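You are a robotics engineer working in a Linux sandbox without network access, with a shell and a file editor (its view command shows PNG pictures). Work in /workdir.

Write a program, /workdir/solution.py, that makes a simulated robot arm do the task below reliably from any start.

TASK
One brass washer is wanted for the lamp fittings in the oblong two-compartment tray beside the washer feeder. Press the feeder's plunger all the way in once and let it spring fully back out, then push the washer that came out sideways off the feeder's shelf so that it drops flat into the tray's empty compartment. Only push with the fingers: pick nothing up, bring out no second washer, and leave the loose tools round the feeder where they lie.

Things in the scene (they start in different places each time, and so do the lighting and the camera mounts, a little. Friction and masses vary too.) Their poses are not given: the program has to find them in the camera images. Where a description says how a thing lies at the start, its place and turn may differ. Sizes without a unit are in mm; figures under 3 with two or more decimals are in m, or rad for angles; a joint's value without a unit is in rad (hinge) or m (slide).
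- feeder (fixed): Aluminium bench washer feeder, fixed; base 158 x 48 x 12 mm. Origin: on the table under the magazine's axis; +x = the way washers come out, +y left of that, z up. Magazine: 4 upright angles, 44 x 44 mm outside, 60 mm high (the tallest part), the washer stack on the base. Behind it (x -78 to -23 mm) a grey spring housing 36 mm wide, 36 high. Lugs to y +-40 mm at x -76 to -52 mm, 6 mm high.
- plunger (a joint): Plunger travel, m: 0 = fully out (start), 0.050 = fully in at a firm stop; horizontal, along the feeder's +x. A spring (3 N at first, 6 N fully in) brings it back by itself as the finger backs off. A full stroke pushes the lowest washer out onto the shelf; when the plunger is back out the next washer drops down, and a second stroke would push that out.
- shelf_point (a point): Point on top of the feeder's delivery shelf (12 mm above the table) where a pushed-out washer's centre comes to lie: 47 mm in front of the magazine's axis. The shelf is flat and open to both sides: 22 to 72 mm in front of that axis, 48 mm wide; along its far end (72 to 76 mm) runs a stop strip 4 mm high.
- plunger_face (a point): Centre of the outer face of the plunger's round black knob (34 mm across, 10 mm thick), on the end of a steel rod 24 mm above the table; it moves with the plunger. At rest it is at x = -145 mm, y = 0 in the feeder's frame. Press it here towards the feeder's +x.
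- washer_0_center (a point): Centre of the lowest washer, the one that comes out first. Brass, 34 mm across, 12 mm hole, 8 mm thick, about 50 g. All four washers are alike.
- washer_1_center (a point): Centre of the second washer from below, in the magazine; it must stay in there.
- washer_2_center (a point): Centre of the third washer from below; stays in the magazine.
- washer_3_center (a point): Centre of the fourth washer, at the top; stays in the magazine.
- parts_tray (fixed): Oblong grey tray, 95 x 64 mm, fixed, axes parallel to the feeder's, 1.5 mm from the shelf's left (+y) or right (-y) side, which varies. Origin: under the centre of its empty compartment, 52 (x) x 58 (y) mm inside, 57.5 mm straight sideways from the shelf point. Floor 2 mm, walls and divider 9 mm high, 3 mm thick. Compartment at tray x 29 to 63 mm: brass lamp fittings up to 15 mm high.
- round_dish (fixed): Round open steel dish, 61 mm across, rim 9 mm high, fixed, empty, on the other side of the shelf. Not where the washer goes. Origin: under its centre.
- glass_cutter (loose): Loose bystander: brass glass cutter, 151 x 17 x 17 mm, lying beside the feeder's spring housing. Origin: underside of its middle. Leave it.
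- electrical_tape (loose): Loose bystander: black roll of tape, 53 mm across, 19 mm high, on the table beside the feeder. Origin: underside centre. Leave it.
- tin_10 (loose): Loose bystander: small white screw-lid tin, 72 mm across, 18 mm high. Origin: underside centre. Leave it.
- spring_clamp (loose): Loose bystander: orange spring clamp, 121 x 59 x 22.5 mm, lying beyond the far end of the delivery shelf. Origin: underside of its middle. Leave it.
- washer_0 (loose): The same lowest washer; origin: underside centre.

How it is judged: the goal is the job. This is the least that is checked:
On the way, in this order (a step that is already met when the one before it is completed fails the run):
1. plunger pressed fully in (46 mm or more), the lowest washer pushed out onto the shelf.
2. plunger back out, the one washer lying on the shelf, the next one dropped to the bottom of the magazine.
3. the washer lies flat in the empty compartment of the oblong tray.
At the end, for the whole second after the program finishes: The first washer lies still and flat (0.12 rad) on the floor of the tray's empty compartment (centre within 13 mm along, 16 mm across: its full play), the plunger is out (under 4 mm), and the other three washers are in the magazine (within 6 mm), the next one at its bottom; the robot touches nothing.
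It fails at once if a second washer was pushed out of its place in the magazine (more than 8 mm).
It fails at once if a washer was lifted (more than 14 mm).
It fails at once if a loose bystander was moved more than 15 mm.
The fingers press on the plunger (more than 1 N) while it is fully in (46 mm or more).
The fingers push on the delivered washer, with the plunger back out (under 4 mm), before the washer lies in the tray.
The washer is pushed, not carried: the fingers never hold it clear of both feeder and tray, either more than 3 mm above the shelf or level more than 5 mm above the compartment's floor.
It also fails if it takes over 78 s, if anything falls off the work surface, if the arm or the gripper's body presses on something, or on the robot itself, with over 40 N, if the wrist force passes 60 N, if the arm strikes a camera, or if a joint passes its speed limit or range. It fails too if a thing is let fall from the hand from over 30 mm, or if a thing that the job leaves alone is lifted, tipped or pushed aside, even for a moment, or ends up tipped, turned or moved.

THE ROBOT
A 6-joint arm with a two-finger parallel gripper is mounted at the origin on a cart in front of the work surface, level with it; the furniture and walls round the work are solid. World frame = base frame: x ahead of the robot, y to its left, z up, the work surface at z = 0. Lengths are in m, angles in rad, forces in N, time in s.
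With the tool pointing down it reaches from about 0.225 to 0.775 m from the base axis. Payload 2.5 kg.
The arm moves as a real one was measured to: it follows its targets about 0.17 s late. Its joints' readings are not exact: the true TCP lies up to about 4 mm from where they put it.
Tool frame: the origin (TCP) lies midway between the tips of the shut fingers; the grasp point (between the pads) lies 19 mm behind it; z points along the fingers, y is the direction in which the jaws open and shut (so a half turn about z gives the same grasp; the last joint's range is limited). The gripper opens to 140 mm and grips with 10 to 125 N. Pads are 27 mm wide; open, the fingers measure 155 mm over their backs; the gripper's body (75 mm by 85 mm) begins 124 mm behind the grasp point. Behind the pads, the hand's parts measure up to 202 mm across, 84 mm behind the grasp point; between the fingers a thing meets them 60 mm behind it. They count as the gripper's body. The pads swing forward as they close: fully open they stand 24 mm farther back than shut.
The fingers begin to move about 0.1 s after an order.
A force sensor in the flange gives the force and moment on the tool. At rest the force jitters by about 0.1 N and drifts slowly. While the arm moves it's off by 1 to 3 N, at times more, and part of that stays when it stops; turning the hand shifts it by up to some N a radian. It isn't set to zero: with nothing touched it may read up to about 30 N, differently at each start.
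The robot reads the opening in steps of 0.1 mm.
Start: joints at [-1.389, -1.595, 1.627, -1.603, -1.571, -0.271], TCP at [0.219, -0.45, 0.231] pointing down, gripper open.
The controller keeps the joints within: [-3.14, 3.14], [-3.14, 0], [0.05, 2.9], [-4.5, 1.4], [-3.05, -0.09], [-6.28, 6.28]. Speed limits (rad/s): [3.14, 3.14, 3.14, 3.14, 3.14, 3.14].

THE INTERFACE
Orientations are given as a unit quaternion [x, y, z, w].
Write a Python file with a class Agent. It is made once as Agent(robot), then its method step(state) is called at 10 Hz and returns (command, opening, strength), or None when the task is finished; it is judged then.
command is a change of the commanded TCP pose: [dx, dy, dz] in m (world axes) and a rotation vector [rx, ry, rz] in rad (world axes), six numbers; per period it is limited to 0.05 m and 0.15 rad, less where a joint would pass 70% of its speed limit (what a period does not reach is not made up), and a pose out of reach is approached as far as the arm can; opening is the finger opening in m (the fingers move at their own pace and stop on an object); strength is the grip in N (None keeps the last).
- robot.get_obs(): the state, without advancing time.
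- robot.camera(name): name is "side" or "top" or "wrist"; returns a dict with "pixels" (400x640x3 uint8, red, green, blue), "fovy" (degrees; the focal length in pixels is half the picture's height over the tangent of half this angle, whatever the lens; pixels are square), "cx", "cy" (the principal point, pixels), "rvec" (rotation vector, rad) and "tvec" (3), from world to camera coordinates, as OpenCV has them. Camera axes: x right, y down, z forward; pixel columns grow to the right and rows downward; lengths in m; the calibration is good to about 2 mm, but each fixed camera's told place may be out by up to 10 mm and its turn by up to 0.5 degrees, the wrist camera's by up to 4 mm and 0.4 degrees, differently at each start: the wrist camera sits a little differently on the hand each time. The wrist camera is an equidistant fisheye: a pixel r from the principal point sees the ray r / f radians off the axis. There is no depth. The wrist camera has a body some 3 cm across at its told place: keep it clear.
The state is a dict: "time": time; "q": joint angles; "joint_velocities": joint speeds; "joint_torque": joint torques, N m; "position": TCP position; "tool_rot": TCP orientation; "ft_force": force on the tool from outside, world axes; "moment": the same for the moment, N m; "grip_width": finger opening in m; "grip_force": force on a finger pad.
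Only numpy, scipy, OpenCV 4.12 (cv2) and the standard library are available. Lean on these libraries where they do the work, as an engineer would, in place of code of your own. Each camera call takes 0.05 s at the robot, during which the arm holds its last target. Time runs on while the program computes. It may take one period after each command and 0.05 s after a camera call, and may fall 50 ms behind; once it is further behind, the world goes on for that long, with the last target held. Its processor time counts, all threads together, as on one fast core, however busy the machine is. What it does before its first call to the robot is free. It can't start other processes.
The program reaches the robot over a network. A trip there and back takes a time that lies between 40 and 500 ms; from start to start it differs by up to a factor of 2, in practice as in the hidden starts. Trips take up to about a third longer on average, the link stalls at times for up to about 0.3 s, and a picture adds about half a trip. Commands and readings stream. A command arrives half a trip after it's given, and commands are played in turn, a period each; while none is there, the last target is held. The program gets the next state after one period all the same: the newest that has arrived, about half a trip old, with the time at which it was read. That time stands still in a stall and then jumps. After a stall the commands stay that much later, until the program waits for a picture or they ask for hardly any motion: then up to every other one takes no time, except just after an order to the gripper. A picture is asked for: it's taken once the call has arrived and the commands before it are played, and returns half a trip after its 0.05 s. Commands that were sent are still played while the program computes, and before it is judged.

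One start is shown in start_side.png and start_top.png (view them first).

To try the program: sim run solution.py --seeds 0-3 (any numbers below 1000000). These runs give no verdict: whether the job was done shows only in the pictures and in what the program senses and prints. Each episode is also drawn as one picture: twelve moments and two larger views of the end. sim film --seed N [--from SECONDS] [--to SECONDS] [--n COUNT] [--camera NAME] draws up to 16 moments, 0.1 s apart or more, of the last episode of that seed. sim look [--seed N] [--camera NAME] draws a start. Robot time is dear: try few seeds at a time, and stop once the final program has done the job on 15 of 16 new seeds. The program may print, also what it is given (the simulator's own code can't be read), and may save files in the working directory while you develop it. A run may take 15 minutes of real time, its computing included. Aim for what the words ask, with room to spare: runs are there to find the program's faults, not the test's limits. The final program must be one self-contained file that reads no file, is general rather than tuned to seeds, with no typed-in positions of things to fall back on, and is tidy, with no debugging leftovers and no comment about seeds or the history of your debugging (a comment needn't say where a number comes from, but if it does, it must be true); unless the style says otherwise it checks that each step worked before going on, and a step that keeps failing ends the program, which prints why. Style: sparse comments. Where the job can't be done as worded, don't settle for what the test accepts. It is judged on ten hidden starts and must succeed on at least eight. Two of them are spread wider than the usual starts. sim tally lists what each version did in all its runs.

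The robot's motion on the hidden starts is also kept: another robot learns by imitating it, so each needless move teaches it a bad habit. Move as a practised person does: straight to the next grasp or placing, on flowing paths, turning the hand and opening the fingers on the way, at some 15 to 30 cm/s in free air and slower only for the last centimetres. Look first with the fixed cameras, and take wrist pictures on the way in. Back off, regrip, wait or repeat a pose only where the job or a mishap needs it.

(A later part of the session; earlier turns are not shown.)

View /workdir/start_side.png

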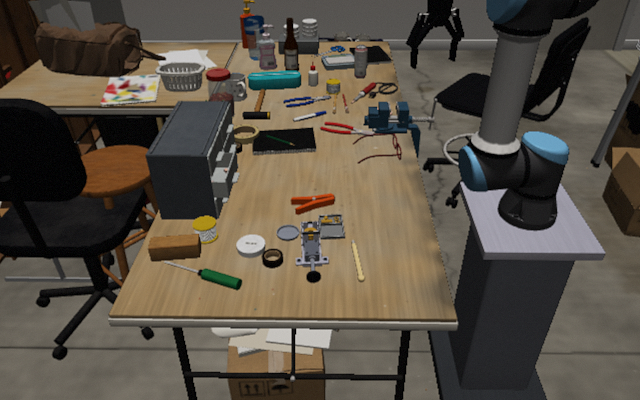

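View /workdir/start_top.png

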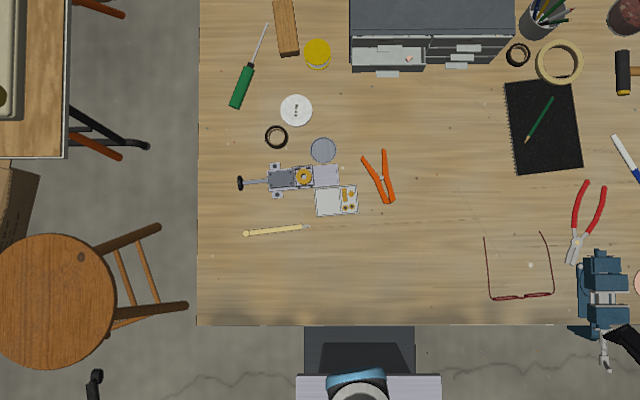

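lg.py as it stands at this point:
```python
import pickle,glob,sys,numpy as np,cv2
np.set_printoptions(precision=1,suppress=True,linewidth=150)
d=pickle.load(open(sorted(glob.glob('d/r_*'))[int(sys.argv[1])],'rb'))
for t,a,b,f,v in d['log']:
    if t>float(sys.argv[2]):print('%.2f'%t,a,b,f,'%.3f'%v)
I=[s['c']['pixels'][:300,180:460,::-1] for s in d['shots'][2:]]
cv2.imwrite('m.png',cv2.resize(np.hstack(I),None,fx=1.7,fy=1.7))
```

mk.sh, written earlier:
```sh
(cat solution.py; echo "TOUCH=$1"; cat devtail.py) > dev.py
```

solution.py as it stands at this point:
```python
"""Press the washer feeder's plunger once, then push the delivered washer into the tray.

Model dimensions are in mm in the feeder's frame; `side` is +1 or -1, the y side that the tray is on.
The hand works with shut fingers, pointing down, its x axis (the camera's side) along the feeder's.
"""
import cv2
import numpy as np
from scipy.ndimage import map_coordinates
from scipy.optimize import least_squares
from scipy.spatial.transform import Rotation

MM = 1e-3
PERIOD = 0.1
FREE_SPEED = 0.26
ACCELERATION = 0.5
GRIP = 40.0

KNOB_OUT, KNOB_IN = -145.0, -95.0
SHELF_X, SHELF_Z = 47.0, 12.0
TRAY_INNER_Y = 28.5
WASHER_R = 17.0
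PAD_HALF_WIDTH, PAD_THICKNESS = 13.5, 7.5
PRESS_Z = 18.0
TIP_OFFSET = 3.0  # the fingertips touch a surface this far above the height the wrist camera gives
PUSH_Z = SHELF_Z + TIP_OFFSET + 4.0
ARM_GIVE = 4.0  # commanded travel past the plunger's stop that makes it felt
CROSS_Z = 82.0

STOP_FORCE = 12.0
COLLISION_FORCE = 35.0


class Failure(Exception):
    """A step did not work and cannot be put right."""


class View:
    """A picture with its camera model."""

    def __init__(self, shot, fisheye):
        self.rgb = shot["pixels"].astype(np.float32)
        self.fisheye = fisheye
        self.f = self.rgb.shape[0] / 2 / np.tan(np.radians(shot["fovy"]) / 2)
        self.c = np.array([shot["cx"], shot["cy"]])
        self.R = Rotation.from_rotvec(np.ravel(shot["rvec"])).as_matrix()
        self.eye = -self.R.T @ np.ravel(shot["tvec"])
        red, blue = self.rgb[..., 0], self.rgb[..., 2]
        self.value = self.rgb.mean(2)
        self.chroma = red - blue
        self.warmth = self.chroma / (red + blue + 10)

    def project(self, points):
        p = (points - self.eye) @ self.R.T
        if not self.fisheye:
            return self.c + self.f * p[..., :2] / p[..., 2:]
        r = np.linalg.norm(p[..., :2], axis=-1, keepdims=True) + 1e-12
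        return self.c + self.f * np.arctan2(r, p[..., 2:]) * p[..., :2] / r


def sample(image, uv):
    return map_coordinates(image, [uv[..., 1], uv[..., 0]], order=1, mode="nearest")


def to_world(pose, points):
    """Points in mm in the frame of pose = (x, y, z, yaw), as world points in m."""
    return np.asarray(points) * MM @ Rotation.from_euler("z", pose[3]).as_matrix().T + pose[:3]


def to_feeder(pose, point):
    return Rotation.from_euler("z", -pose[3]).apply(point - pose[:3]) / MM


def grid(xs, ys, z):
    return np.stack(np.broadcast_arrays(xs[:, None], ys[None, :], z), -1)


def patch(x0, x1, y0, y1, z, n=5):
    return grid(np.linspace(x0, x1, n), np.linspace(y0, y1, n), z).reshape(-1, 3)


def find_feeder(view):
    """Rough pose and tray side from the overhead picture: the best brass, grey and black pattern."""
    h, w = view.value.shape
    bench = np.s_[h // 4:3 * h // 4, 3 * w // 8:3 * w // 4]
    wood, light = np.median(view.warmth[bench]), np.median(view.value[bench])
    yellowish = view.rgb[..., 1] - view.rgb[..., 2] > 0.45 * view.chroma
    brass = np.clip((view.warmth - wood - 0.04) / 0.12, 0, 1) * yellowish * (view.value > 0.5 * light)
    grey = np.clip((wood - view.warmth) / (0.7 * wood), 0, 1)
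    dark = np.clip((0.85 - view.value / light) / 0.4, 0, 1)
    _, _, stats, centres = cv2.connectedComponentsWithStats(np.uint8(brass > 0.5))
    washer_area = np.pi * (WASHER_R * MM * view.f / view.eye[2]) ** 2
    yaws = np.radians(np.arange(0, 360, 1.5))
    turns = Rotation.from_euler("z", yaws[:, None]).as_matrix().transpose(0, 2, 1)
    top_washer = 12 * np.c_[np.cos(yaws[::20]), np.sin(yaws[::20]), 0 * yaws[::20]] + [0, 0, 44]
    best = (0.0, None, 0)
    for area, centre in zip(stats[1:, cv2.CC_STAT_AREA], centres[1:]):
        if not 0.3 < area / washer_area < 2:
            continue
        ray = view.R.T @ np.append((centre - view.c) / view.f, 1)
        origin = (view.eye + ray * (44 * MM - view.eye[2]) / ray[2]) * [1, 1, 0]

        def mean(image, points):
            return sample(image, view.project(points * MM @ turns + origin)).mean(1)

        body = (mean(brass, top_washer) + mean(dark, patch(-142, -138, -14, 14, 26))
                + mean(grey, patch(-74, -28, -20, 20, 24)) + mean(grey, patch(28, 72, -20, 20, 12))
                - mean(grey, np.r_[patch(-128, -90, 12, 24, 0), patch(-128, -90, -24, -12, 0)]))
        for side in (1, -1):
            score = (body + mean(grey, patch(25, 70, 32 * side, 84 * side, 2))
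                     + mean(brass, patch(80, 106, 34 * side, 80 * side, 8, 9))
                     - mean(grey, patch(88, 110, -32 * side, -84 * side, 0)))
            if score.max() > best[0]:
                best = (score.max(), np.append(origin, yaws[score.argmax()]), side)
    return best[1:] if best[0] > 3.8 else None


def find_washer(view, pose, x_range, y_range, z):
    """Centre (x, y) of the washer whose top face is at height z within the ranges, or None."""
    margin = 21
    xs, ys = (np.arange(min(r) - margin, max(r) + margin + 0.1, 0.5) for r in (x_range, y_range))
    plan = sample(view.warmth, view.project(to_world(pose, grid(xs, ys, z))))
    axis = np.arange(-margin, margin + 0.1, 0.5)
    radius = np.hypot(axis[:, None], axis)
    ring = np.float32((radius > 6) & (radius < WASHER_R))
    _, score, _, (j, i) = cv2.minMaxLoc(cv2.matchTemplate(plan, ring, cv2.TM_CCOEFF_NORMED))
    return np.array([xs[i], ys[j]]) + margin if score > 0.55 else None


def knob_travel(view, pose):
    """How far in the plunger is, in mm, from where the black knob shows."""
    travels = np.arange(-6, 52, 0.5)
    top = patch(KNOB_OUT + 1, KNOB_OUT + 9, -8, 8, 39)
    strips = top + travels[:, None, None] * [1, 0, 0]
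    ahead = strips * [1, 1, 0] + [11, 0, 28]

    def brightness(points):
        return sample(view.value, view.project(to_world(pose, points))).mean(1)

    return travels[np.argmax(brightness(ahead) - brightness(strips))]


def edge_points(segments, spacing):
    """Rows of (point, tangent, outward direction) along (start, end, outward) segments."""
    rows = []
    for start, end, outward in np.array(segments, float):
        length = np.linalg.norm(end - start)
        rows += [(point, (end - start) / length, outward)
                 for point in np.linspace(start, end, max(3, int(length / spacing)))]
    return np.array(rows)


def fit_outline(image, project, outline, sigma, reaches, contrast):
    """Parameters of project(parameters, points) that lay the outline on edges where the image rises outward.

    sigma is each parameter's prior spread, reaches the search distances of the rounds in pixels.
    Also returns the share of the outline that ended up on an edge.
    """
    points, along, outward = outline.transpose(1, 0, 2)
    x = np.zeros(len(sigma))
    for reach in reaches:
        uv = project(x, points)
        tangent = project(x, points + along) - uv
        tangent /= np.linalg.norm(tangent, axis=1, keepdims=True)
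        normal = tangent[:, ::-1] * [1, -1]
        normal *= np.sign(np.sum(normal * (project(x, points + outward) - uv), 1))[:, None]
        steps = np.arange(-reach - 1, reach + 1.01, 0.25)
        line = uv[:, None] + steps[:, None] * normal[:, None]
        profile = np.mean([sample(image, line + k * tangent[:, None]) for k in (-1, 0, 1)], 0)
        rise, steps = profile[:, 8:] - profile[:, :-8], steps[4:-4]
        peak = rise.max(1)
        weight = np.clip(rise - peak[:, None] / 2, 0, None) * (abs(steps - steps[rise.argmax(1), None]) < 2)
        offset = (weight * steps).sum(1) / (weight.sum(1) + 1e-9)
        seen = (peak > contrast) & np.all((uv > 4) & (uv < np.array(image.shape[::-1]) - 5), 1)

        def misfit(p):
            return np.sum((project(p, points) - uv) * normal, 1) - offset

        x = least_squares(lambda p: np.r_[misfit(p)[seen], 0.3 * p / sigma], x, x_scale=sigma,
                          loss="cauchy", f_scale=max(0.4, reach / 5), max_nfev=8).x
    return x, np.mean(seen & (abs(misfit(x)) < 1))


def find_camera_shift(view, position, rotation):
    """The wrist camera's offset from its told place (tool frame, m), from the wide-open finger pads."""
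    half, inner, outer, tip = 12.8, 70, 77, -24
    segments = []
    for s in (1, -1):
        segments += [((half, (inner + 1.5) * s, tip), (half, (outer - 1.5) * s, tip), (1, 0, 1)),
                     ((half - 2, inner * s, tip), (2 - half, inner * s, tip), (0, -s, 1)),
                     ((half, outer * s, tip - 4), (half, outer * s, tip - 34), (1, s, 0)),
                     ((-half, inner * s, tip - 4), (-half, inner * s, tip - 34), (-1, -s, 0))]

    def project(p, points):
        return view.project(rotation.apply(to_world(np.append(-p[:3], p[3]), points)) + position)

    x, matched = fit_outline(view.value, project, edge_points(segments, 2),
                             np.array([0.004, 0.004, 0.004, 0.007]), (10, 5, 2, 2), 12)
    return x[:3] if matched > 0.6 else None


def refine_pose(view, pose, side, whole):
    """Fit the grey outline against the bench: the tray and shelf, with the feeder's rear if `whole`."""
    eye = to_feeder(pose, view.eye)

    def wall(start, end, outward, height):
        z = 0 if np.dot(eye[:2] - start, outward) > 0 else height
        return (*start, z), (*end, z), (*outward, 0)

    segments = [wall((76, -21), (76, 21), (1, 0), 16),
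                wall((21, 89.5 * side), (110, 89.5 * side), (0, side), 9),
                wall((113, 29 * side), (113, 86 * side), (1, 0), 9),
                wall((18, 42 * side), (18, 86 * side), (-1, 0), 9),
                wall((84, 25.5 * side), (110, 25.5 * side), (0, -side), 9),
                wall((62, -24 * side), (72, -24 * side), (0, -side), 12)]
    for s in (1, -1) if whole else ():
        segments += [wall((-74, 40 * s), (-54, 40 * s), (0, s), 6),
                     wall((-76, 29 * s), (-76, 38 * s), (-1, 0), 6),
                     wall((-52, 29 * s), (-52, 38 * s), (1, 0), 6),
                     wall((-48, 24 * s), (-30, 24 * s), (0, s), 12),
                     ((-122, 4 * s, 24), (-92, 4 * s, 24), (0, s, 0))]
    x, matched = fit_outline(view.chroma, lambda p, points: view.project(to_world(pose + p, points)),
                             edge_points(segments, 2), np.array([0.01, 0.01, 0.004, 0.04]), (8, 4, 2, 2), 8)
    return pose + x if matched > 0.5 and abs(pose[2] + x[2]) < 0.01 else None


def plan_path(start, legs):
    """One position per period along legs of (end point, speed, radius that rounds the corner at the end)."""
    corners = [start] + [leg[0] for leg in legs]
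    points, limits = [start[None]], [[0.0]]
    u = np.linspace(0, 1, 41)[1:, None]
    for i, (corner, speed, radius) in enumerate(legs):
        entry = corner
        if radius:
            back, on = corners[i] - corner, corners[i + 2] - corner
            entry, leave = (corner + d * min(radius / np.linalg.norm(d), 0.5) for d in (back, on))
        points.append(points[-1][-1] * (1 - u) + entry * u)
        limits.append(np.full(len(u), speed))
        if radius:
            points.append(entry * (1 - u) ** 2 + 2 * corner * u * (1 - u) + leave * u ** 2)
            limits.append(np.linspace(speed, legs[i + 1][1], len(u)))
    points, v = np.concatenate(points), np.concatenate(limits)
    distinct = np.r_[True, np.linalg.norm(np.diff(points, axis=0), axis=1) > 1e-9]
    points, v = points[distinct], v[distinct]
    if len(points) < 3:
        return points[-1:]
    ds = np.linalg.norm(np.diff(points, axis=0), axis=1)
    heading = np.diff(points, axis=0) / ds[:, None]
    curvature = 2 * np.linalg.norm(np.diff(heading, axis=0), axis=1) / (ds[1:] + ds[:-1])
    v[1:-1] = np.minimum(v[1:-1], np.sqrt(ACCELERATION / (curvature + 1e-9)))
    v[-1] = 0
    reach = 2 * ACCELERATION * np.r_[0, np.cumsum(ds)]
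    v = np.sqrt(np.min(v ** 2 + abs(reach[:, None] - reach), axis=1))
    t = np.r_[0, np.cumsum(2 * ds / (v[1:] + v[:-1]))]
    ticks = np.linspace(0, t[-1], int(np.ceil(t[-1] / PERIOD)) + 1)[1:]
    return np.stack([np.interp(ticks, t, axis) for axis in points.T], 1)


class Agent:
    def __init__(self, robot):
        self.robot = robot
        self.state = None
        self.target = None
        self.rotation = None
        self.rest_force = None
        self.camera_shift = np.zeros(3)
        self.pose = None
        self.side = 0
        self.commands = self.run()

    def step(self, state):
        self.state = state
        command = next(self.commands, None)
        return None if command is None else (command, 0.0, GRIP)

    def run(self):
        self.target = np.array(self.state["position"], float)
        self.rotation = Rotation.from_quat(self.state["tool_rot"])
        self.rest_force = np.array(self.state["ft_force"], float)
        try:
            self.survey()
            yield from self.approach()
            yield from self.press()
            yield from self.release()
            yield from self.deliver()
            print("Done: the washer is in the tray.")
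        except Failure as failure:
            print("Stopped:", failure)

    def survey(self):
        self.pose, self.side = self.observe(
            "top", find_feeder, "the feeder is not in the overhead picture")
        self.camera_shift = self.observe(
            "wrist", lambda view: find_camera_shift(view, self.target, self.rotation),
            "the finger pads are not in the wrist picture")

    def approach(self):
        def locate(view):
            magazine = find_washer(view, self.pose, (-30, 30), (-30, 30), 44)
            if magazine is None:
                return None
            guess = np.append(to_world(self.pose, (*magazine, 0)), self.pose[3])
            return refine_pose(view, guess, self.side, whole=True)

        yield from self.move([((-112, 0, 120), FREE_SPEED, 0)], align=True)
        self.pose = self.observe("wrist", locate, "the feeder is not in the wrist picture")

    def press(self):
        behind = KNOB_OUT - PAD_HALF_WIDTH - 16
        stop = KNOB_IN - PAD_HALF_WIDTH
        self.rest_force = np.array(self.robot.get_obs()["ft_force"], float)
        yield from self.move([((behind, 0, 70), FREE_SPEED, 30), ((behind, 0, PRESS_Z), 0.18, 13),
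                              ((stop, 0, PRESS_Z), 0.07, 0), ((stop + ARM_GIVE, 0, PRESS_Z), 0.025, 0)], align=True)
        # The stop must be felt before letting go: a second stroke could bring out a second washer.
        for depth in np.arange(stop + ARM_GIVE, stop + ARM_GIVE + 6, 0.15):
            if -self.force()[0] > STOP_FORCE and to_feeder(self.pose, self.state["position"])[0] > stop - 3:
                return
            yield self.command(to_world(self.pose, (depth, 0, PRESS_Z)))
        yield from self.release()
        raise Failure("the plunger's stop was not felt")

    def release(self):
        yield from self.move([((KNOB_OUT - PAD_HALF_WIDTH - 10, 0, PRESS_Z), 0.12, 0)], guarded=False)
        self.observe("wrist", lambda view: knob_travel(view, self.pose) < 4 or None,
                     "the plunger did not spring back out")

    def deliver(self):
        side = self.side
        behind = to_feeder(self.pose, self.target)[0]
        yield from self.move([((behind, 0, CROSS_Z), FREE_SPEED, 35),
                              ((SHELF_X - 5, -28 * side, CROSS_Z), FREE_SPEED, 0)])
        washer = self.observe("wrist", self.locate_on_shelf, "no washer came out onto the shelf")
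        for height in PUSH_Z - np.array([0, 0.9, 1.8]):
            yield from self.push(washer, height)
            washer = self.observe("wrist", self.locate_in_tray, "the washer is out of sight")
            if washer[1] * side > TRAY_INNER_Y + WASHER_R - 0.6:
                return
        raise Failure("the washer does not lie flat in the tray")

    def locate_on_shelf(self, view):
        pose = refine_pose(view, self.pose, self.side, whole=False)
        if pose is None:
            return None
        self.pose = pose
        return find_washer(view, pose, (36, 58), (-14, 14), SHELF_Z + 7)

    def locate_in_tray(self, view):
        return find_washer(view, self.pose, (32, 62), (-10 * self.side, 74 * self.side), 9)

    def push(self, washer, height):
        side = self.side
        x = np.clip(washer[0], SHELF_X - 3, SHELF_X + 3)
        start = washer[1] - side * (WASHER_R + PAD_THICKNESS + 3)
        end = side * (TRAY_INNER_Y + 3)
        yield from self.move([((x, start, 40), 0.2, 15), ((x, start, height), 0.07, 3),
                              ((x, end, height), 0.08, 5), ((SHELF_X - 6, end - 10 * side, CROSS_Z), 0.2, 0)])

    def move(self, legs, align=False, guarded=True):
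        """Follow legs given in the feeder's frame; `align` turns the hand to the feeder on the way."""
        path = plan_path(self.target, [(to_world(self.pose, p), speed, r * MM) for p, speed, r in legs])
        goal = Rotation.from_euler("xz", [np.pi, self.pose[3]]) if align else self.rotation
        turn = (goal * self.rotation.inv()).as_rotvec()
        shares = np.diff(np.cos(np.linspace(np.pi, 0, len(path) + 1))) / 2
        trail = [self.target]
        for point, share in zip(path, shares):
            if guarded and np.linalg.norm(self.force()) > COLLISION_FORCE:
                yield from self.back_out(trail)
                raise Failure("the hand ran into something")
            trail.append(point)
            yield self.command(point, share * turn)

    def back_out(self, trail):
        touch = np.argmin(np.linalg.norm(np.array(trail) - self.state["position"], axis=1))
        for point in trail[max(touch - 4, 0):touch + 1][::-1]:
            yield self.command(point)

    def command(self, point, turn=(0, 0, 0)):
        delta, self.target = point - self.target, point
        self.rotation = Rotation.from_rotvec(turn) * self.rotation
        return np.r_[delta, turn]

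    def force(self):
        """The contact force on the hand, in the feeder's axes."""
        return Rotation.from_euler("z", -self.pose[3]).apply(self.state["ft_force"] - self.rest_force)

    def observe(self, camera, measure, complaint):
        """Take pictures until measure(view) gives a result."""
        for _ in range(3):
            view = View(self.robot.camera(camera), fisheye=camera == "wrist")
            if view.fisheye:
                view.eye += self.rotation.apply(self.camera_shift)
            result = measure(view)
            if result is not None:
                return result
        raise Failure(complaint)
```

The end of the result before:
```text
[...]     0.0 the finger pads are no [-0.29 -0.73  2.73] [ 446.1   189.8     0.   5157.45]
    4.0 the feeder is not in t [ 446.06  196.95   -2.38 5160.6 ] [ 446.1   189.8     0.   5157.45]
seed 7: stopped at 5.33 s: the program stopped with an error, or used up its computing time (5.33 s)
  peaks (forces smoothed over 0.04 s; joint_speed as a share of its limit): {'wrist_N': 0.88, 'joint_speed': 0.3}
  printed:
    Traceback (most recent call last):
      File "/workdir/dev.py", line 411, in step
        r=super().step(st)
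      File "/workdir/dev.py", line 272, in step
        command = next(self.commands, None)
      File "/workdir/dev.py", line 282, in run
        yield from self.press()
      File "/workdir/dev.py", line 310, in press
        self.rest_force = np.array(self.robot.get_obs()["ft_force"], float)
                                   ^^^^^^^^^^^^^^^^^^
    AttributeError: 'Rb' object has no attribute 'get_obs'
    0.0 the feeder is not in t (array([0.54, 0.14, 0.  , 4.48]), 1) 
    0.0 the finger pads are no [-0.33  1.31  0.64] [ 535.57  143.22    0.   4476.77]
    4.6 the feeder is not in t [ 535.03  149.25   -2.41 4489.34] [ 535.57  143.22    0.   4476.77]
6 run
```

```bash
cd /workdir; sed -i 's/^        class Rb:/        class Rb:\n            def get_obs(_): return r.get_obs()/' devtail.py; sh mk.sh 1; sim run dev.py --seeds 3 | grep -v drawn
```

```text
seed 3: ran (18.24 s)
  peaks (forces smoothed over 0.04 s; joint_speed as a share of its limit): {'wrist_N': 36.04, 'joint_speed': 0.27}
  printed:
    0.0 the feeder is not in t (array([0.48, 0.08, 0.  , 4.82]), -1) 
    0.0 the finger pads are no [-0.72  0.38  1.66] [ 477.41   83.58    0.   4817.11]
    3.9 the feeder is not in t [ 475.58   95.41   -3.02 4806.55] [ 477.41   83.58    0.   4817.11]
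    7.6 the plunger did not sp True [ 475.58   95.41   -3.02 4806.55]
    9.8 no washer came out ont [47.5  0. ] [ 475.78   96.03   -2.58 4811.61]
    12.3 the washer is out of s [ 47.5 -48. ] [ 475.78   96.03   -2.58 4811.61]
    TOUCH 2.9490701405112194 7.6107767836265525 world 0.3675180183725999
    Done: the washer is in the tray.
    peak press 19.141622726377857 stop at -106.7891291810427
1 run
```

```bash
cd /workdir; sim run dev.py --seeds 4-8 | grep -v drawn; python3 lg.py -6 4 | awk '$1<13'
```

```text
seed 4: ran (18.59 s)
  peaks (forces smoothed over 0.04 s; joint_speed as a share of its limit): {'wrist_N': 29.89, 'joint_speed': 0.25}
  printed:
    0.0 the feeder is not in t (array([0.52, 0.02, 0.  , 4.9 ]), -1) 
    0.0 the finger pads are no [-1.55  0.26 -3.09] [ 518.21   19.38    0.   4895.65]
    3.8 the feeder is not in t [ 524.85   16.34   -2.29 4911.69] [ 518.21   19.38    0.   4895.65]
    7.7 the plunger did not sp True [ 524.85   16.34   -2.29 4911.69]
    9.9 no washer came out ont [47.5  0. ] [ 524.83   16.6    -2.06 4913.22]
    12.5 the washer is out of s [ 47.  -45.5] [ 524.83   16.6    -2.06 4913.22]
    TOUCH 2.6209012483606706 9.539519812264366 world 0.5578401626933136
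    Done: the washer is in the tray.
    peak press 19.760558909936275 stop at -106.61000621838885
seed 5: ran (22.89 s)
  peaks (forces smoothed over 0.04 s; joint_speed as a share of its limit): {'wrist_N': 25.02, 'joint_speed': 0.31}
  printed:
    0.0 the feeder is not in t (array([0.49, 0.19, 0.  , 4.53]), -1) 
    0.0 the finger pads are no [-3.63 -0.63 -1.9 ] [ 485.46  188.24    0.   4529.13]
    4.4 the feeder is not in t [ 482.23  191.37   -2.08 4536.23] [ 485.46  188.24    0.   4529.13]
    8.1 the plunger did not sp True [ 482.23  191.37   -2.08 4536.23]
    10.3 no washer came out ont [48.   0.5] [ 483.03  192.48   -1.55 4543.94]
    12.8 the washer is out of s [ 47.  -43.5] [ 483.03  192.48   -1.55 4543.94]
    14.9 the washer is out of s [ 47.5 -44.5] [ 483.03  192.48   -1.55 4543.94]
    16.9 the washer is out of s [ 48.  -47.5] [ 483.03  192.48   -1.55 4543.94]
    TOUCH 1.9847838233484634 6.53078380802997 world 0.43957731263870414
    Done: the washer is in the tray.
    peak press 22.51487484330984 stop at -107.22596063504587
seed 6: ran (20.79 s)
  peaks (forces smoothed over 0.04 s; joint_speed as a share of its limit): {'wrist_N': 28.41, 'joint_speed': 0.27}
  printed:
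    0.0 the feeder is not in t (array([0.45, 0.19, 0.  , 5.16]), 1) 
    0.0 the finger pads are no [-0.29 -0.73  2.73] [ 446.1   189.8     0.   5157.45]
    4.0 the feeder is not in t [ 446.06  196.95   -2.38 5160.6 ] [ 446.1   189.8     0.   5157.45]
    7.9 the plunger did not sp True [ 446.06  196.95   -2.38 5160.6 ]
    10.0 no washer came out ont [47.5 -0.5] [ 446.99  197.74   -1.69 5156.92]
    12.6 the washer is out of s [47.  44.5] [ 446.99  197.74   -1.69 5156.92]
    14.6 the washer is out of s [47.5 45.5] [ 446.99  197.74   -1.69 5156.92]
    TOUCH 2.0945870543793994 7.383622407962731 world 0.4056942063725142
    Done: the washer is in the tray.
    peak press 19.717517079335604 stop at -106.72329820436511
seed 7: ran (20.07 s)
  peaks (forces smoothed over 0.04 s; joint_speed as a share of its limit): {'wrist_N': 37.39, 'joint_speed': 0.3}
  printed:
    0.0 the feeder is not in t (array([0.54, 0.14, 0.  , 4.48]), 1) 
    0.0 the finger pads are no [-0.33  1.31  0.64] [ 535.57  143.22    0.   4476.77]
    4.6 the feeder is not in t [ 535.03  149.25   -2.41 4489.34] [ 535.57  143.22    0.   4476.77]
    8.8 the plunger did not sp True [ 535.03  149.25   -2.41 4489.34]
    11.1 no washer came out ont [47.5 -0.5] [ 536.24  149.58   -2.71 4484.44]
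    14.0 the washer is out of s [47. 48.] [ 536.24  149.58   -2.71 4484.44]
    TOUCH 3.2434412829370523 11.853012188475642 world 0.5369595269172738
    Done: the washer is in the tray.
    peak press 19.387742503227663 stop at -106.43590381714236
seed 8: ran (18.52 s)
  peaks (forces smoothed over 0.04 s; joint_speed as a share of its limit): {'wrist_N': 19.83, 'joint_speed': 0.24}
  printed:
    0.0 the feeder is not in t (array([0.53, 0.13, 0.  , 5.  ]), 1) 
    0.0 the finger pads are no [0.31 1.49 0.43] [ 533.82  133.63    0.   5000.37]
    4.1 the feeder is not in t [ 531.56  143.58   -3.24 4989.34] [ 533.82  133.63    0.   5000.37]
    8.1 the plunger did not sp True [ 531.56  143.58   -3.24 4989.34]
    10.2 no washer came out ont [47.5 -0.5] [ 533.27  143.97   -2.48 4985.68]
    12.8 the washer is out of s [47. 46.] [ 533.27  143.97   -2.48 4985.68]
    TOUCH 3.1737858388144016 4.189132353557394 world 0.6975244246616334
    Done: the washer is in the tray.
    peak press 18.6183779081953 stop at -106.8886353656268
5 run
4.33 [-107.8   -0.4  117.5] [-99.1  -1.  123.2] [ 0.6 -1.4 -0.3] 0.028
4.43 [-117.5   -0.4  110.6] [-99.8  -0.6 123. ] [ 1.  -1.8  0.3] 0.008
4.53 [-131.    -0.3  101. ] [-100.4   -0.5  122.7] [ 0.9 -2.1  0.4] 0.022
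4.62 [-148.    -0.2   88.9] [-102.    -0.4  121.7] [ 0.2 -1.5  0.8] 0.060
4.72 [-162.    -0.1   76.8] [-105.8   -0.3  119. ] [ 0.3 -1.2  0.5] 0.121
4.81 [-170.4   -0.    63.8] [-112.3   -0.2  114.3] [ 0.3 -0.7  0.4] 0.175
4.91 [-174.2   -0.    49.3] [-122.7    0.   107. ] [ 0.1 -1.3 -0.3] 0.251
5.02 [-174.5   -0.    34.9] [-137.9    0.2   96. ] [ 0.7 -0.  -0.2] 0.292
5.12 [-173.6    0.    25.1] [-153.2    0.3   83.5] [ 0.3 -0.2  0.2] 0.305
5.22 [-169.4   -0.    19.8] [-163.2    0.3   72. ] [ 0.5 -1.1  0.1] 0.334
5.33 [-161.9   -0.    18. ] [-170.4    0.3   57.2] [ 0.6 -0.4  0.6] 0.366
5.42 [-155.1   -0.    18. ] [-173.     0.2   44.4] [-0.1 -0.7  0.1] 0.343
5.49 [-148.3   -0.    18. ] [-173.5    0.1   35.3] [ 0.2 -0.4 -1. ] 0.289
5.62 [-141.5    0.    18. ] [-170.6   -0.1   24.2] [-0.1 -0.4 -0.4] 0.161
5.69 [-134.6   -0.    18. ] [-167.3   -0.1   21.2] [-0.4 -0.9  0.1] 0.111
5.83 [-127.8   -0.    18. ] [-158.3   -0.    18.6] [ 0.2 -0.4 -0.4] 0.130
5.93 [-121.   -0.   18.] [-152.5    0.1   18.4] [-5.7 -2.1  4.2] 0.117
6.03 [-114.2    0.    18. ] [-146.3    0.1   18.3] [-6.  -2.7  4.8] 0.127
6.12 [-108.9    0.    18. ] [-140.9    0.1   18.3] [-5.8 -2.2  4.8] 0.133
6.23 [-106.3   -0.    18. ] [-133.2    0.2   18.3] [-5.5 -2.8  4.9] 0.129
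6.33 [-104.5   -0.    18. ] [-126.7    0.2   18.3] [-6.5 -1.7  3.3] 0.133
6.42 [-104.5   -0.    18. ] [-121.1    0.2   18.3] [-6.7 -0.9  3.5] 0.133
6.53 [-104.4    0.    18. ] [-114.1    0.3   18.4] [-7.1 -1.2  4.6] 0.106
6.63 [-104.2   -0.    18. ] [-109.9    0.3   18.4] [-7.9  0.7  3.9] 0.069
6.72 [-104.1    0.    18. ] [-107.6    0.3   18.4] [-7.3 -0.1  3.4] 0.045
6.83 [-106.5   -0.    18. ] [-106.9    0.3   18.4] [-15.9  -0.    3.6] 0.015
6.92 [-113.5    0.    18. ] [-106.8    0.3   18.4] [-17.9   0.7   3. ] 0.008
7.02 [-124.6    0.    18. ] [-106.8    0.3   18.4] [-19.1   0.6   3.2] 0.005
7.13 [-136.3   -0.    18. ] [-106.9    0.3   18.4] [-18.7   0.7   2.8] 0.006
7.22 [-147.9    0.    18. ] [-107.2    0.3   18.4] [-9.8  0.9  3.1] 0.048
7.31 [-159.1   -0.    18. ] [-109.2    0.3   18.3] [-3.6 -1.1  2.7] 0.106
7.39 [-166.1    0.    18. ] [-114.8    0.3   18.3] [-3.4 -1.9  3.9] 0.168
7.53 [-168.5   -0.    18. ] [-128.7    0.3   18.3] [-2.3 -0.3  3. ] 0.219
7.63 [-168.5   -0.    20.3] [-139.9    0.2   18.2] [-2.5 -1.3  2.4] 0.224
8.06 [-168.5   -0.    27.3] [-167.7   -0.    18. ] [ 0.6 -0.6  0.2] 0.019
8.16 [-168.5   -0.    38.8] [-168.3   -0.    18. ] [ 0.7 -1.  -0.5] 0.006
8.26 [-168.3    0.    54.3] [-168.4   -0.1   18.2] [ 0.4 -1.6 -0.1] 0.021
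8.38 [-165.3    0.4   66.6] [-168.5   -0.1   20.4] [ 0.7 -0.9 -0.9] 0.100
8.47 [-158.8    1.3   74.9] [-168.5   -0.1   25.6] [ 0.3 -1.1 -0.9] 0.193
8.55 [-148.6    2.6   80.1] [-168.5   -0.1   32. ] [ 0.5 -0.6 -1.7] 0.278
8.65 [-133.4    4.7   82. ] [-168.3    0.1   44.1] [-0.5 -0.2  0.1] 0.342
8.77 [-113.5    7.3   82. ] [-166.2    0.6   58.9] [-0.7 -1.  -0.3] 0.296
8.88 [-89.4  10.5  82. ] [-160.8    1.3   69.7] [ 0.1 -1.6 -0. ] 0.211
8.95 [-64.6  13.8  82. ] [-154.7    2.1   75. ] [-0.9 -0.5  0.3] 0.193
9.06 [-39.8  17.1  82. ] [-142.     3.8   79.6] [-1.9 -0.8 -0. ] 0.272
9.17 [-15.4  20.4  82. ] [-124.5    6.2   81.3] [-1.2 -0.4  0.7] 0.378
9.28 [ 5.2 23.1 82. ] [-101.8    9.4   81.9] [-0.1 -1.8 -0.6] 0.457
9.35 [21.3 25.2 82. ] [-84.3  11.8  82. ] [-0.5 -1.6 -0. ] 0.482
9.47 [32.8 26.8 82. ] [-53.9  15.9  82. ] [ 0.7 -1.1  0.4] 0.493
9.57 [38.8 27.6 82. ] [-29.8  19.1  82. ] [ 0.6 -1.   0.6] 0.465
9.67 [42. 28. 82.] [-9.5 21.7 82. ] [ 0.8 -0.7  0.5] 0.407
9.78 [43.  27.5 79.1] [11.2 23.9 81.6] [-0.1 -1.   0.2] 0.316
10.21 [43.8 27.5 71.9] [42.1 27.4 81.5] [-0.  -0.9 -0.1] 0.016
10.32 [45.2 27.5 59.9] [42.6 27.5 81.6] [ 0.1 -1.1 -0.4] 0.005
10.42 [46.8 27.5 44.6] [42.7 27.6 81.2] [ 0.1 -1.6 -0.1] 0.031
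10.52 [47.5 27.5 33.2] [43.  27.6 79.4] [-0.  -1.5  0.9] 0.087
10.62 [47.5 27.5 25.8] [43.5 27.6 74.9] [ 0.7 -1.4  0.5] 0.168
10.70 [47.5 27.2 20.3] [44.3 27.8 68.4] [ 0.5 -0.5  0.8] 0.264
10.79 [47.5 23.6 19. ] [45.5 27.8 57.9] [-0.6 -1.4  0.2] 0.345
10.90 [47.5 16.1 19. ] [46.7 27.7 44.2] [ 0.6 -1.3 -0.4] 0.317
11.02 [47.5  8.3 19. ] [47.3 27.5 32.4] [ 0.5 -0.4 -0. ] 0.231
11.07 [47.5  0.4 19. ] [47.4 27.4 28. ] [-0.2 -0.6 -0.9] 0.195
11.21 [47.5 -7.5 19. ] [47.5 25.4 21.5] [0.1 0.3 0.1] 0.122
11.30 [ 47.5 -15.4  19. ] [47.5 21.4 19.9] [ 0.7 -0.9 -1.2] 0.147
11.42 [ 47.5 -23.2  19. ] [47.5 14.9 19.2] [ 0.4 -0.1 -0.1] 0.178
11.53 [ 47.4 -29.3  19.6] [47.5  7.2 19.1] [ 0.1 -0.3 -0. ] 0.197
11.62 [ 47.1 -30.8  23.3] [47.5  0.2 19.1] [ 0.3 -0.   0.1] 0.202
11.72 [ 46.2 -29.5  31.6] [47.5 -7.6 19.1] [-0.4 -0.8 -0.5] 0.203
11.82 [ 44.9 -27.4  44.7] [ 47.5 -15.4  19.1] [ 0.4 -0.9 -1.2] 0.198
11.92 [ 43.2 -24.9  60.6] [ 47.5 -22.7  19.3] [-0.1  0.4 -0.6] 0.161
12.02 [ 42.  -23.   72.5] [ 47.3 -27.5  20.9] [ 0.3 -1.1 -0.8] 0.123
12.12 [ 41.3 -21.9  79.6] [ 46.8 -29.4  25.3] [-0.1 -0.6 -0.7] 0.196
12.21 [ 41.  -21.5  82. ] [ 46.  -28.9  33. ] [-0.  -1.9 -0.4] 0.311
12.30 [ 41.4 -20.   80.5] [ 44.9 -27.3  44.1] [ 0.1 -2.  -0.5] 0.399
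12.78 [ 42.6 -15.6  76. ] [ 41.1 -21.5  81.3] [ 0.5 -1.5 -0.5] 0.026
12.90 [44.7 -8.4 68.6] [ 41.  -21.5  81.8] [-0.1 -1.3 -0.6] 0.008
12.99 [46.4 -2.2 60.4] [ 41.1 -21.3  81.7] [-0.1 -1.5 -0.6] 0.021
```

```bash
cd /workdir; cat > t3.py <<'E'
from solution import *
import pickle,glob
np.set_printoptions(precision=2,suppress=True,linewidth=150)
O=[]
for f in sorted(glob.glob('d/r_*')):
    d=pickle.load(open(f,'rb'));side=d['side']
    for s in d['shots'][5:]:
        v=View(s['c'],1);v.eye+=Rotation.from_quat(s['rot']).apply(s['shift'])
        w=find_washer(v,d['pose'],(32,62),(-10*side,74*side),9)
        p2=refine_pose(v,d['pose'],side,False)
        w2=find_washer(v,p2,(32,62),(-10*side,74*side),10)
        a=np.linspace(0,2*np.pi,40)
        ring=np.c_[w[0]+12*np.cos(a),w[1]+12*np.sin(a),a*0+10]
        print(w,w2,(p2-d['pose'])*1e3,np.median(sample(v.value,v.project(to_world(d['pose'],ring)))))
        uv=v.project(to_world(p2,grid(np.arange(78,16,-.2),side*np.arange(10,74,.2),10))).astype(np.float32)
        im=cv2.remap(s['c']['pixels'][:,:,::-1],uv[...,0],uv[...,1],cv2.INTER_CUBIC)
        cv2.putText(im,str(w2),(5,20),0,.6,(0,0,255),2);O.append(im)
while len(O)%4:O.append(O[0]*0)
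cv2.imwrite('m.png',np.vstack([np.hstack(O[i:i+4]) for i in range(0,len(O),4)]))
E
python3 t3.py
```

View /workdir/m.png

```text
[48.  48.5] [48.  48.5] [-0.31  0.13  0.06  1.14] 126.65234
[47.5 48.5] [48. 49.] [-0.64 -0.18  0.47  5.37] 120.16295
[ 47.5 -48. ] [ 47.5 -48. ] [ 0.12 -0.2  -0.04 -0.67] 137.21758
[ 47.  -45.5] [ 47.  -45.5] [-0.18  0.13 -0.11  3.69] 135.07806
[47. 48.] [47.5 48. ] [-0.23  0.1   1.09 -1.32] 126.60358
[47.  44.5] [47. 45.] [-0.22  0.14 -0.5  -0.08] 125.793304
[47.5 45.5] [48.  45.5] [-0.27  0.09 -0.01 -0.42] 126.132256
[ 47.  -43.5] [ 47.  -43.5] [ 0.08 -0.56 -0.34 -1.72] 148.09016
[ 47.5 -44.5] [ 47.  -44.5] [ 0.13 -0.63  0.19 -1.94] 148.27248
[ 48.  -47.5] [ 47.5 -47.5] [ 0.07 -0.38 -0.24 -1.08] 148.00119
[47. 46.] [48. 46.] [-0.64  0.51  1.36  0.4 ] 116.09328
```

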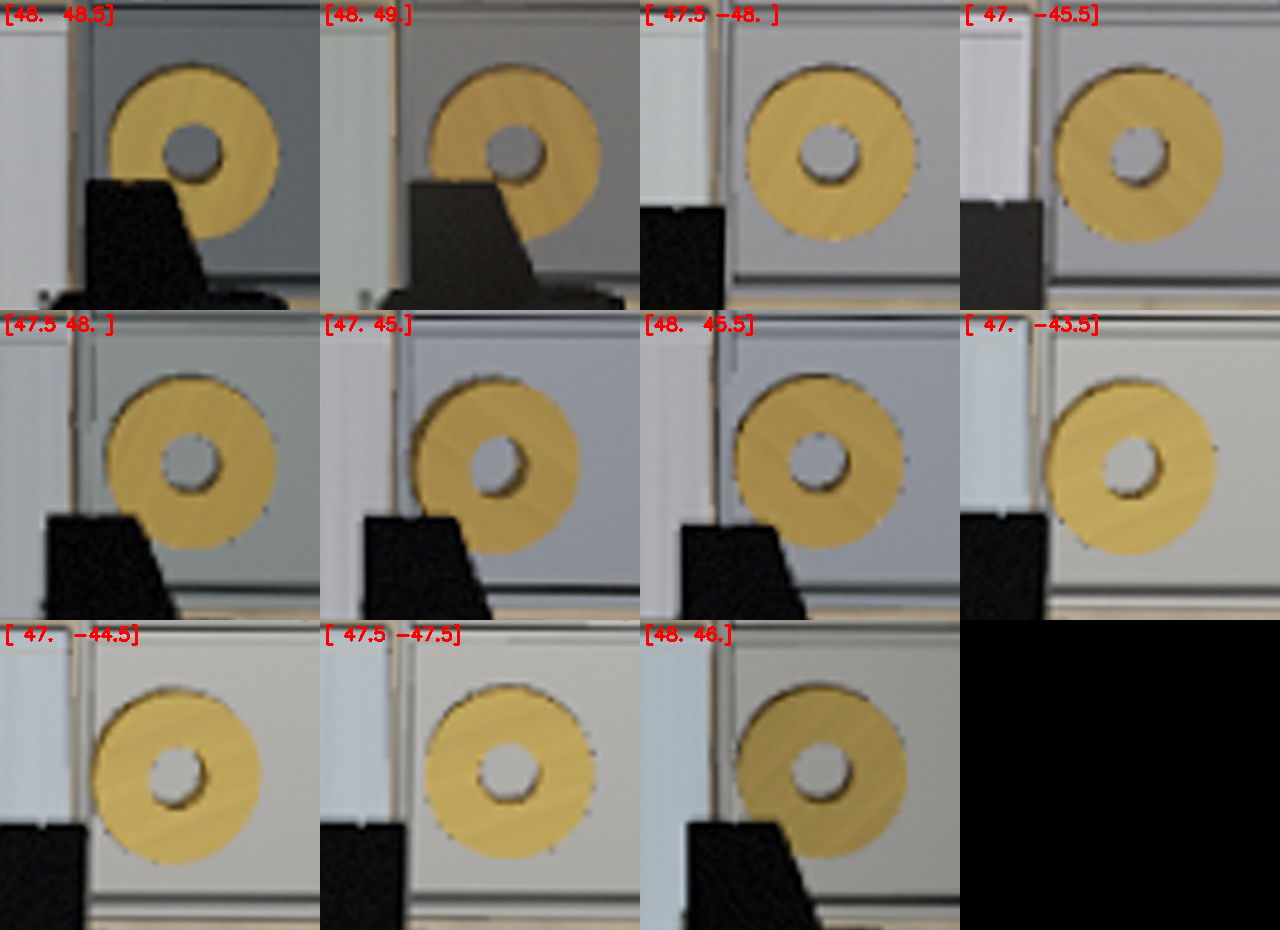

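```bash
cd /workdir; python3 - <<'E'
s=open('solution.py').read()
s=s.replace("TIP_OFFSET = 3.0  # the fingertips touch a surface this far above the height the wrist camera gives\nPUSH_Z = SHELF_Z + TIP_OFFSET + 4.0",
"TIP_OFFSET = 2.7  # the fingertips touch a surface this far above the height the wrist camera gives\nPUSH_Z = SHELF_Z + TIP_OFFSET + 2.4")
s=s.replace('''        for height in PUSH_Z - np.array([0, 0.9, 1.8]):
            yield from self.push(washer, height)
''','''        # A washer left leaning on the tray's wall shows up to where a flat one can lie: in doubt, push lower.
        for lower, margin in ((0, 0.7), (0.9, -0.3), (1.8, -0.3)):
            yield from self.push(washer, PUSH_Z - lower)
''')
s=s.replace('''WASHER_R - 0.6:
                return''','''WASHER_R + margin:
                print(f"Done: the washer lies in the tray at x = {washer[0]}, y = {washer[1]} mm.")
                return''')
s=s.replace('''            print("Done: the washer is in the tray.")\n''','')
s=s.replace("TRAY_INNER_Y + 3)","TRAY_INNER_Y + 5)").replace("end - 10 * side","end - 12 * side")
s=s.replace("no washer came out onto the shelf","no washer is seen on the shelf")
open('solution.py','w').write(s)
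t=s.replace("    return np.array([xs[i]","    print(' ring %.2f'%score,end='')\n    return np.array([xs[i]").replace("    return x, np.mean(seen","    print(' match %.2f'%np.mean(seen & (abs(misfit(x)) < 1)),end='')\n    return x, np.mean(seen").replace("    return best[1:]","    print(' top %.2f'%best[0],end='')\n    return best[1:]")
open('dbgsol.py','w').write(t)
E
cat > t4.py <<'E'
from dbgsol import *
import pickle,glob
for f in sorted(glob.glob('d/r_*')):
    d=pickle.load(open(f,'rb'));side=d['side'];S=d['shots']
    def V(i):
        v=View(S[i]['c'],1);v.eye+=Rotation.from_quat(S[i]['rot']).apply(S[i]['shift']);return v
    find_feeder(View(S[0]['c'],0));find_camera_shift(V(1),S[1]['target'],Rotation.from_quat(S[1]['rot']))
    bad=S[3]['pose']+[.018,-.018,0,.05];m=find_washer(V(2),bad,(-30,30),(-30,30),44)
    p=refine_pose(V(2),np.append(to_world(bad,(*m,0)),bad[3]),side,True);print(' err',np.round((p-S[3]['pose'])*1e3,1),end='')
    P=S[3]['pose'];print(' knob',knob_travel(V(3),P),knob_travel(V(3),np.append(to_world(P,(-20,0,0)),P[3])),end='')
    p=refine_pose(V(4),P,side,False);find_washer(V(4),p,(36,58),(-14,14),19)
    find_washer(V(5),p,(32,62),(-10*side,74*side),9);print(' empty',end='');find_washer(V(5),p,(36,58),(-14,14),19);print()
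for i in list(range(1,7))+list(range(9,29)):
    find_feeder(View(dict(S[0]['c'],pixels=cv2.imread(f'pics/look_{i}.png')[:,:,::-1]),0))
print()
for i in range(40): find_camera_shift(View(dict(S[1]['c'],pixels=cv2.imread(f'w/{i}.png')[:,:,::-1]),1),S[1]['target'],Rotation.from_quat(S[1]['rot']))
E
python3 t4.py
```

```text
 top 5.28 match 0.99 ring 0.94 match 0.99 err [-0. -0. -0.  0.] knob 2.5 22.5 match 1.00 ring 0.96 ring 0.84 empty ring 0.08
 top 5.24 match 0.97 ring 0.92 match 0.93 err [ 0. -0. -0.  0.] knob 2.0 22.0 match 1.00 ring 0.96 ring 0.87 empty ring 0.02
 top 5.05 match 0.94 ring 0.93 match 0.93 err [-0. -0. -0. -0.] knob 3.0 23.0 match 1.00 ring 0.97 ring 0.97 empty ring 0.03
 top 5.26 match 0.99 ring 0.92 match 0.85 err [ 0. -0. -0. -0.] knob 3.0 23.0 match 1.00 ring 0.97 ring 0.95 empty ring -0.01
 top 5.32 match 0.98 ring 0.94 match 0.97 err [ 0. -0. -0.  0.] knob 3.5 23.5 match 1.00 ring 0.96 ring 0.95 empty ring 0.07
 top 5.24 match 0.95 ring 0.92 match 0.95 err [ 0. -0. -0.  0.] knob 3.5 23.5 match 1.00 ring 0.97 ring 0.90 empty ring 0.05
 top 5.29 match 0.99 ring 0.92 match 0.98 err [-0. -0. -0.  0.] knob 2.0 22.0 match 1.00 ring 0.97 ring 0.94 empty ring 0.07
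 top 5.09 match 0.98 ring 0.92 match 0.90 err [ 0. -0. -0.  0.] knob 2.5 22.5 match 0.84 ring 0.97 ring 0.93 empty ring -0.02
 top 5.26 top 5.18 top 5.13 top 5.02 top 5.24 top 5.30 top 5.25 top 5.04 top 5.09 top 5.21 top 5.09 top 5.14 top 5.04 top 5.08 top 5.15 top 5.22 top 5.27 top 5.00 top 5.20 top 5.27 top 5.20 top 5.28 top 5.31 top 5.23 top 5.14 top 5.27
 match 0.99 match 0.97 match 0.99 match 0.94 match 0.99 match 0.99 match 0.95 match 0.97 match 0.98 match 0.94 match 0.93 match 0.99 match 0.99 match 0.93 match 0.99 match 1.00 match 0.95 match 0.95 match 0.99 match 0.97 match 0.92 match 0.99 match 0.95 match 0.94 match 0.99 match 0.97 match 0.99 match 0.94 match 0.98 match 0.99 match 0.99 match 0.93 match 0.93 match 0.99 match 0.97 match 0.99 match 0.95 match 0.94 match 0.98 match 0.94
```

```bash
cd /workdir; python3 - <<'E'
s=open('solution.py').read()
a=s.index("def knob_travel");b=s.index("def edge_points")
new='''def knob_travel(view, pose):
    """How far in the plunger is, in mm, from where the steel rod meets the black knob."""
    travels = np.arange(-6, 52, 0.5)

    def brightness(x0, x1):
        strips = patch(KNOB_OUT + x0, KNOB_OUT + x1, -1.5, 1.5, 28) + travels[:, None, None] * [1, 0, 0]
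        return sample(view.value, view.project(to_world(pose, strips))).mean(1)

    return travels[np.argmax(brightness(10.5, 14) - brightness(6, 9.5))]


'''
open('solution.py','w').write(s[:a]+new+s[b:])
t=open('dbgsol.py').read();a=t.index("def knob_travel");b=t.index("def edge_points");open('dbgsol.py','w').write(t[:a]+new+t[b:])
E
python3 t4.py | grep -o 'knob [-0-9.]* [-0-9.]*'; sim run solution.py --seeds 100-103
```

```text
knob 0.0 20.0
knob 0.0 20.0
knob 0.0 20.0
knob 0.5 20.5
knob 0.0 20.0
knob 0.5 20.5
knob 0.0 20.0
knob -0.5 19.5
seed 100: ran (15.5 s)
  peaks (forces smoothed over 0.04 s; joint_speed as a share of its limit): {'wrist_N': 20.65, 'joint_speed': 0.31}
  printed:
    Done: the washer lies in the tray at x = 46.5, y = 47.5 mm.
seed 101: ran (14.78 s)
  peaks (forces smoothed over 0.04 s; joint_speed as a share of its limit): {'wrist_N': 16.96, 'joint_speed': 0.24}
  printed:
    Done: the washer lies in the tray at x = 47.5, y = -48.0 mm.
seed 102: ran (14.86 s)
  peaks (forces smoothed over 0.04 s; joint_speed as a share of its limit): {'wrist_N': 29.13, 'joint_speed': 0.21}
  printed:
    Done: the washer lies in the tray at x = 48.0, y = -49.5 mm.
seed 103: ran (18.03 s)
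  peaks (forces smoothed over 0.04 s; joint_speed as a share of its limit): {'wrist_N': 19.9, 'joint_speed': 0.28}
  printed:
    Done: the washer lies in the tray at x = 47.5, y = -46.0 mm.
seed 100 drawn, picture: /workdir/pics/film_22_100.png
seed 101 drawn, picture: /workdir/pics/film_22_101.png
seed 102 drawn, picture: /workdir/pics/film_22_102.png
seed 103 drawn, picture: /workdir/pics/film_22_103.png
4 run
```

View /workdir/pics/film_22_103.png

```bash
cd /workdir; sim film --seed 103 --from 12.6 --to 14.1 --n 16 --camera wrist
```

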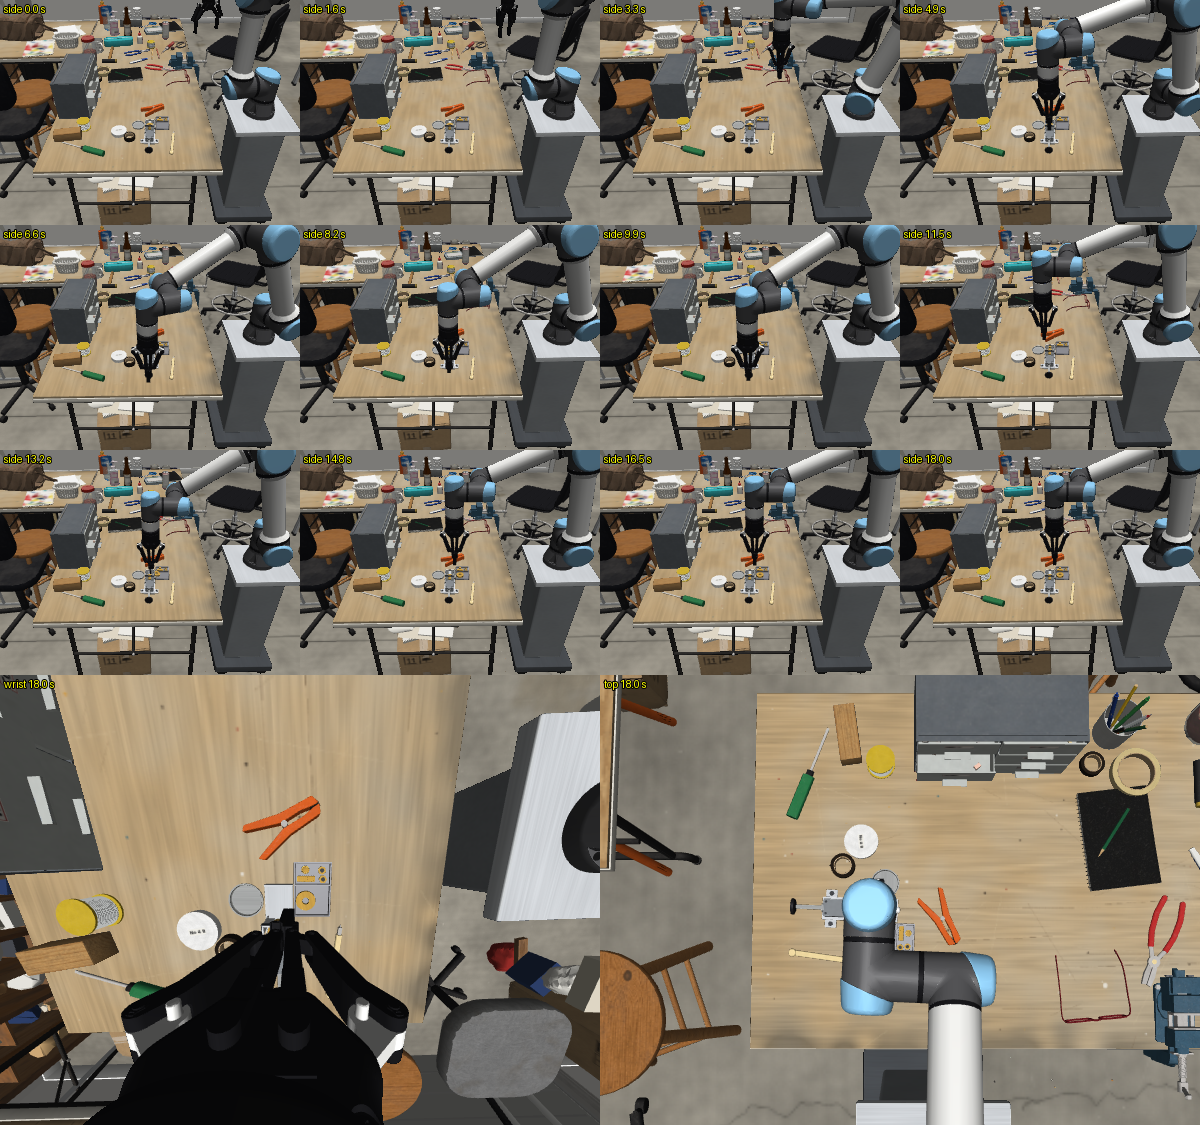

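```text
picture: /workdir/pics/part_1_103.png
```

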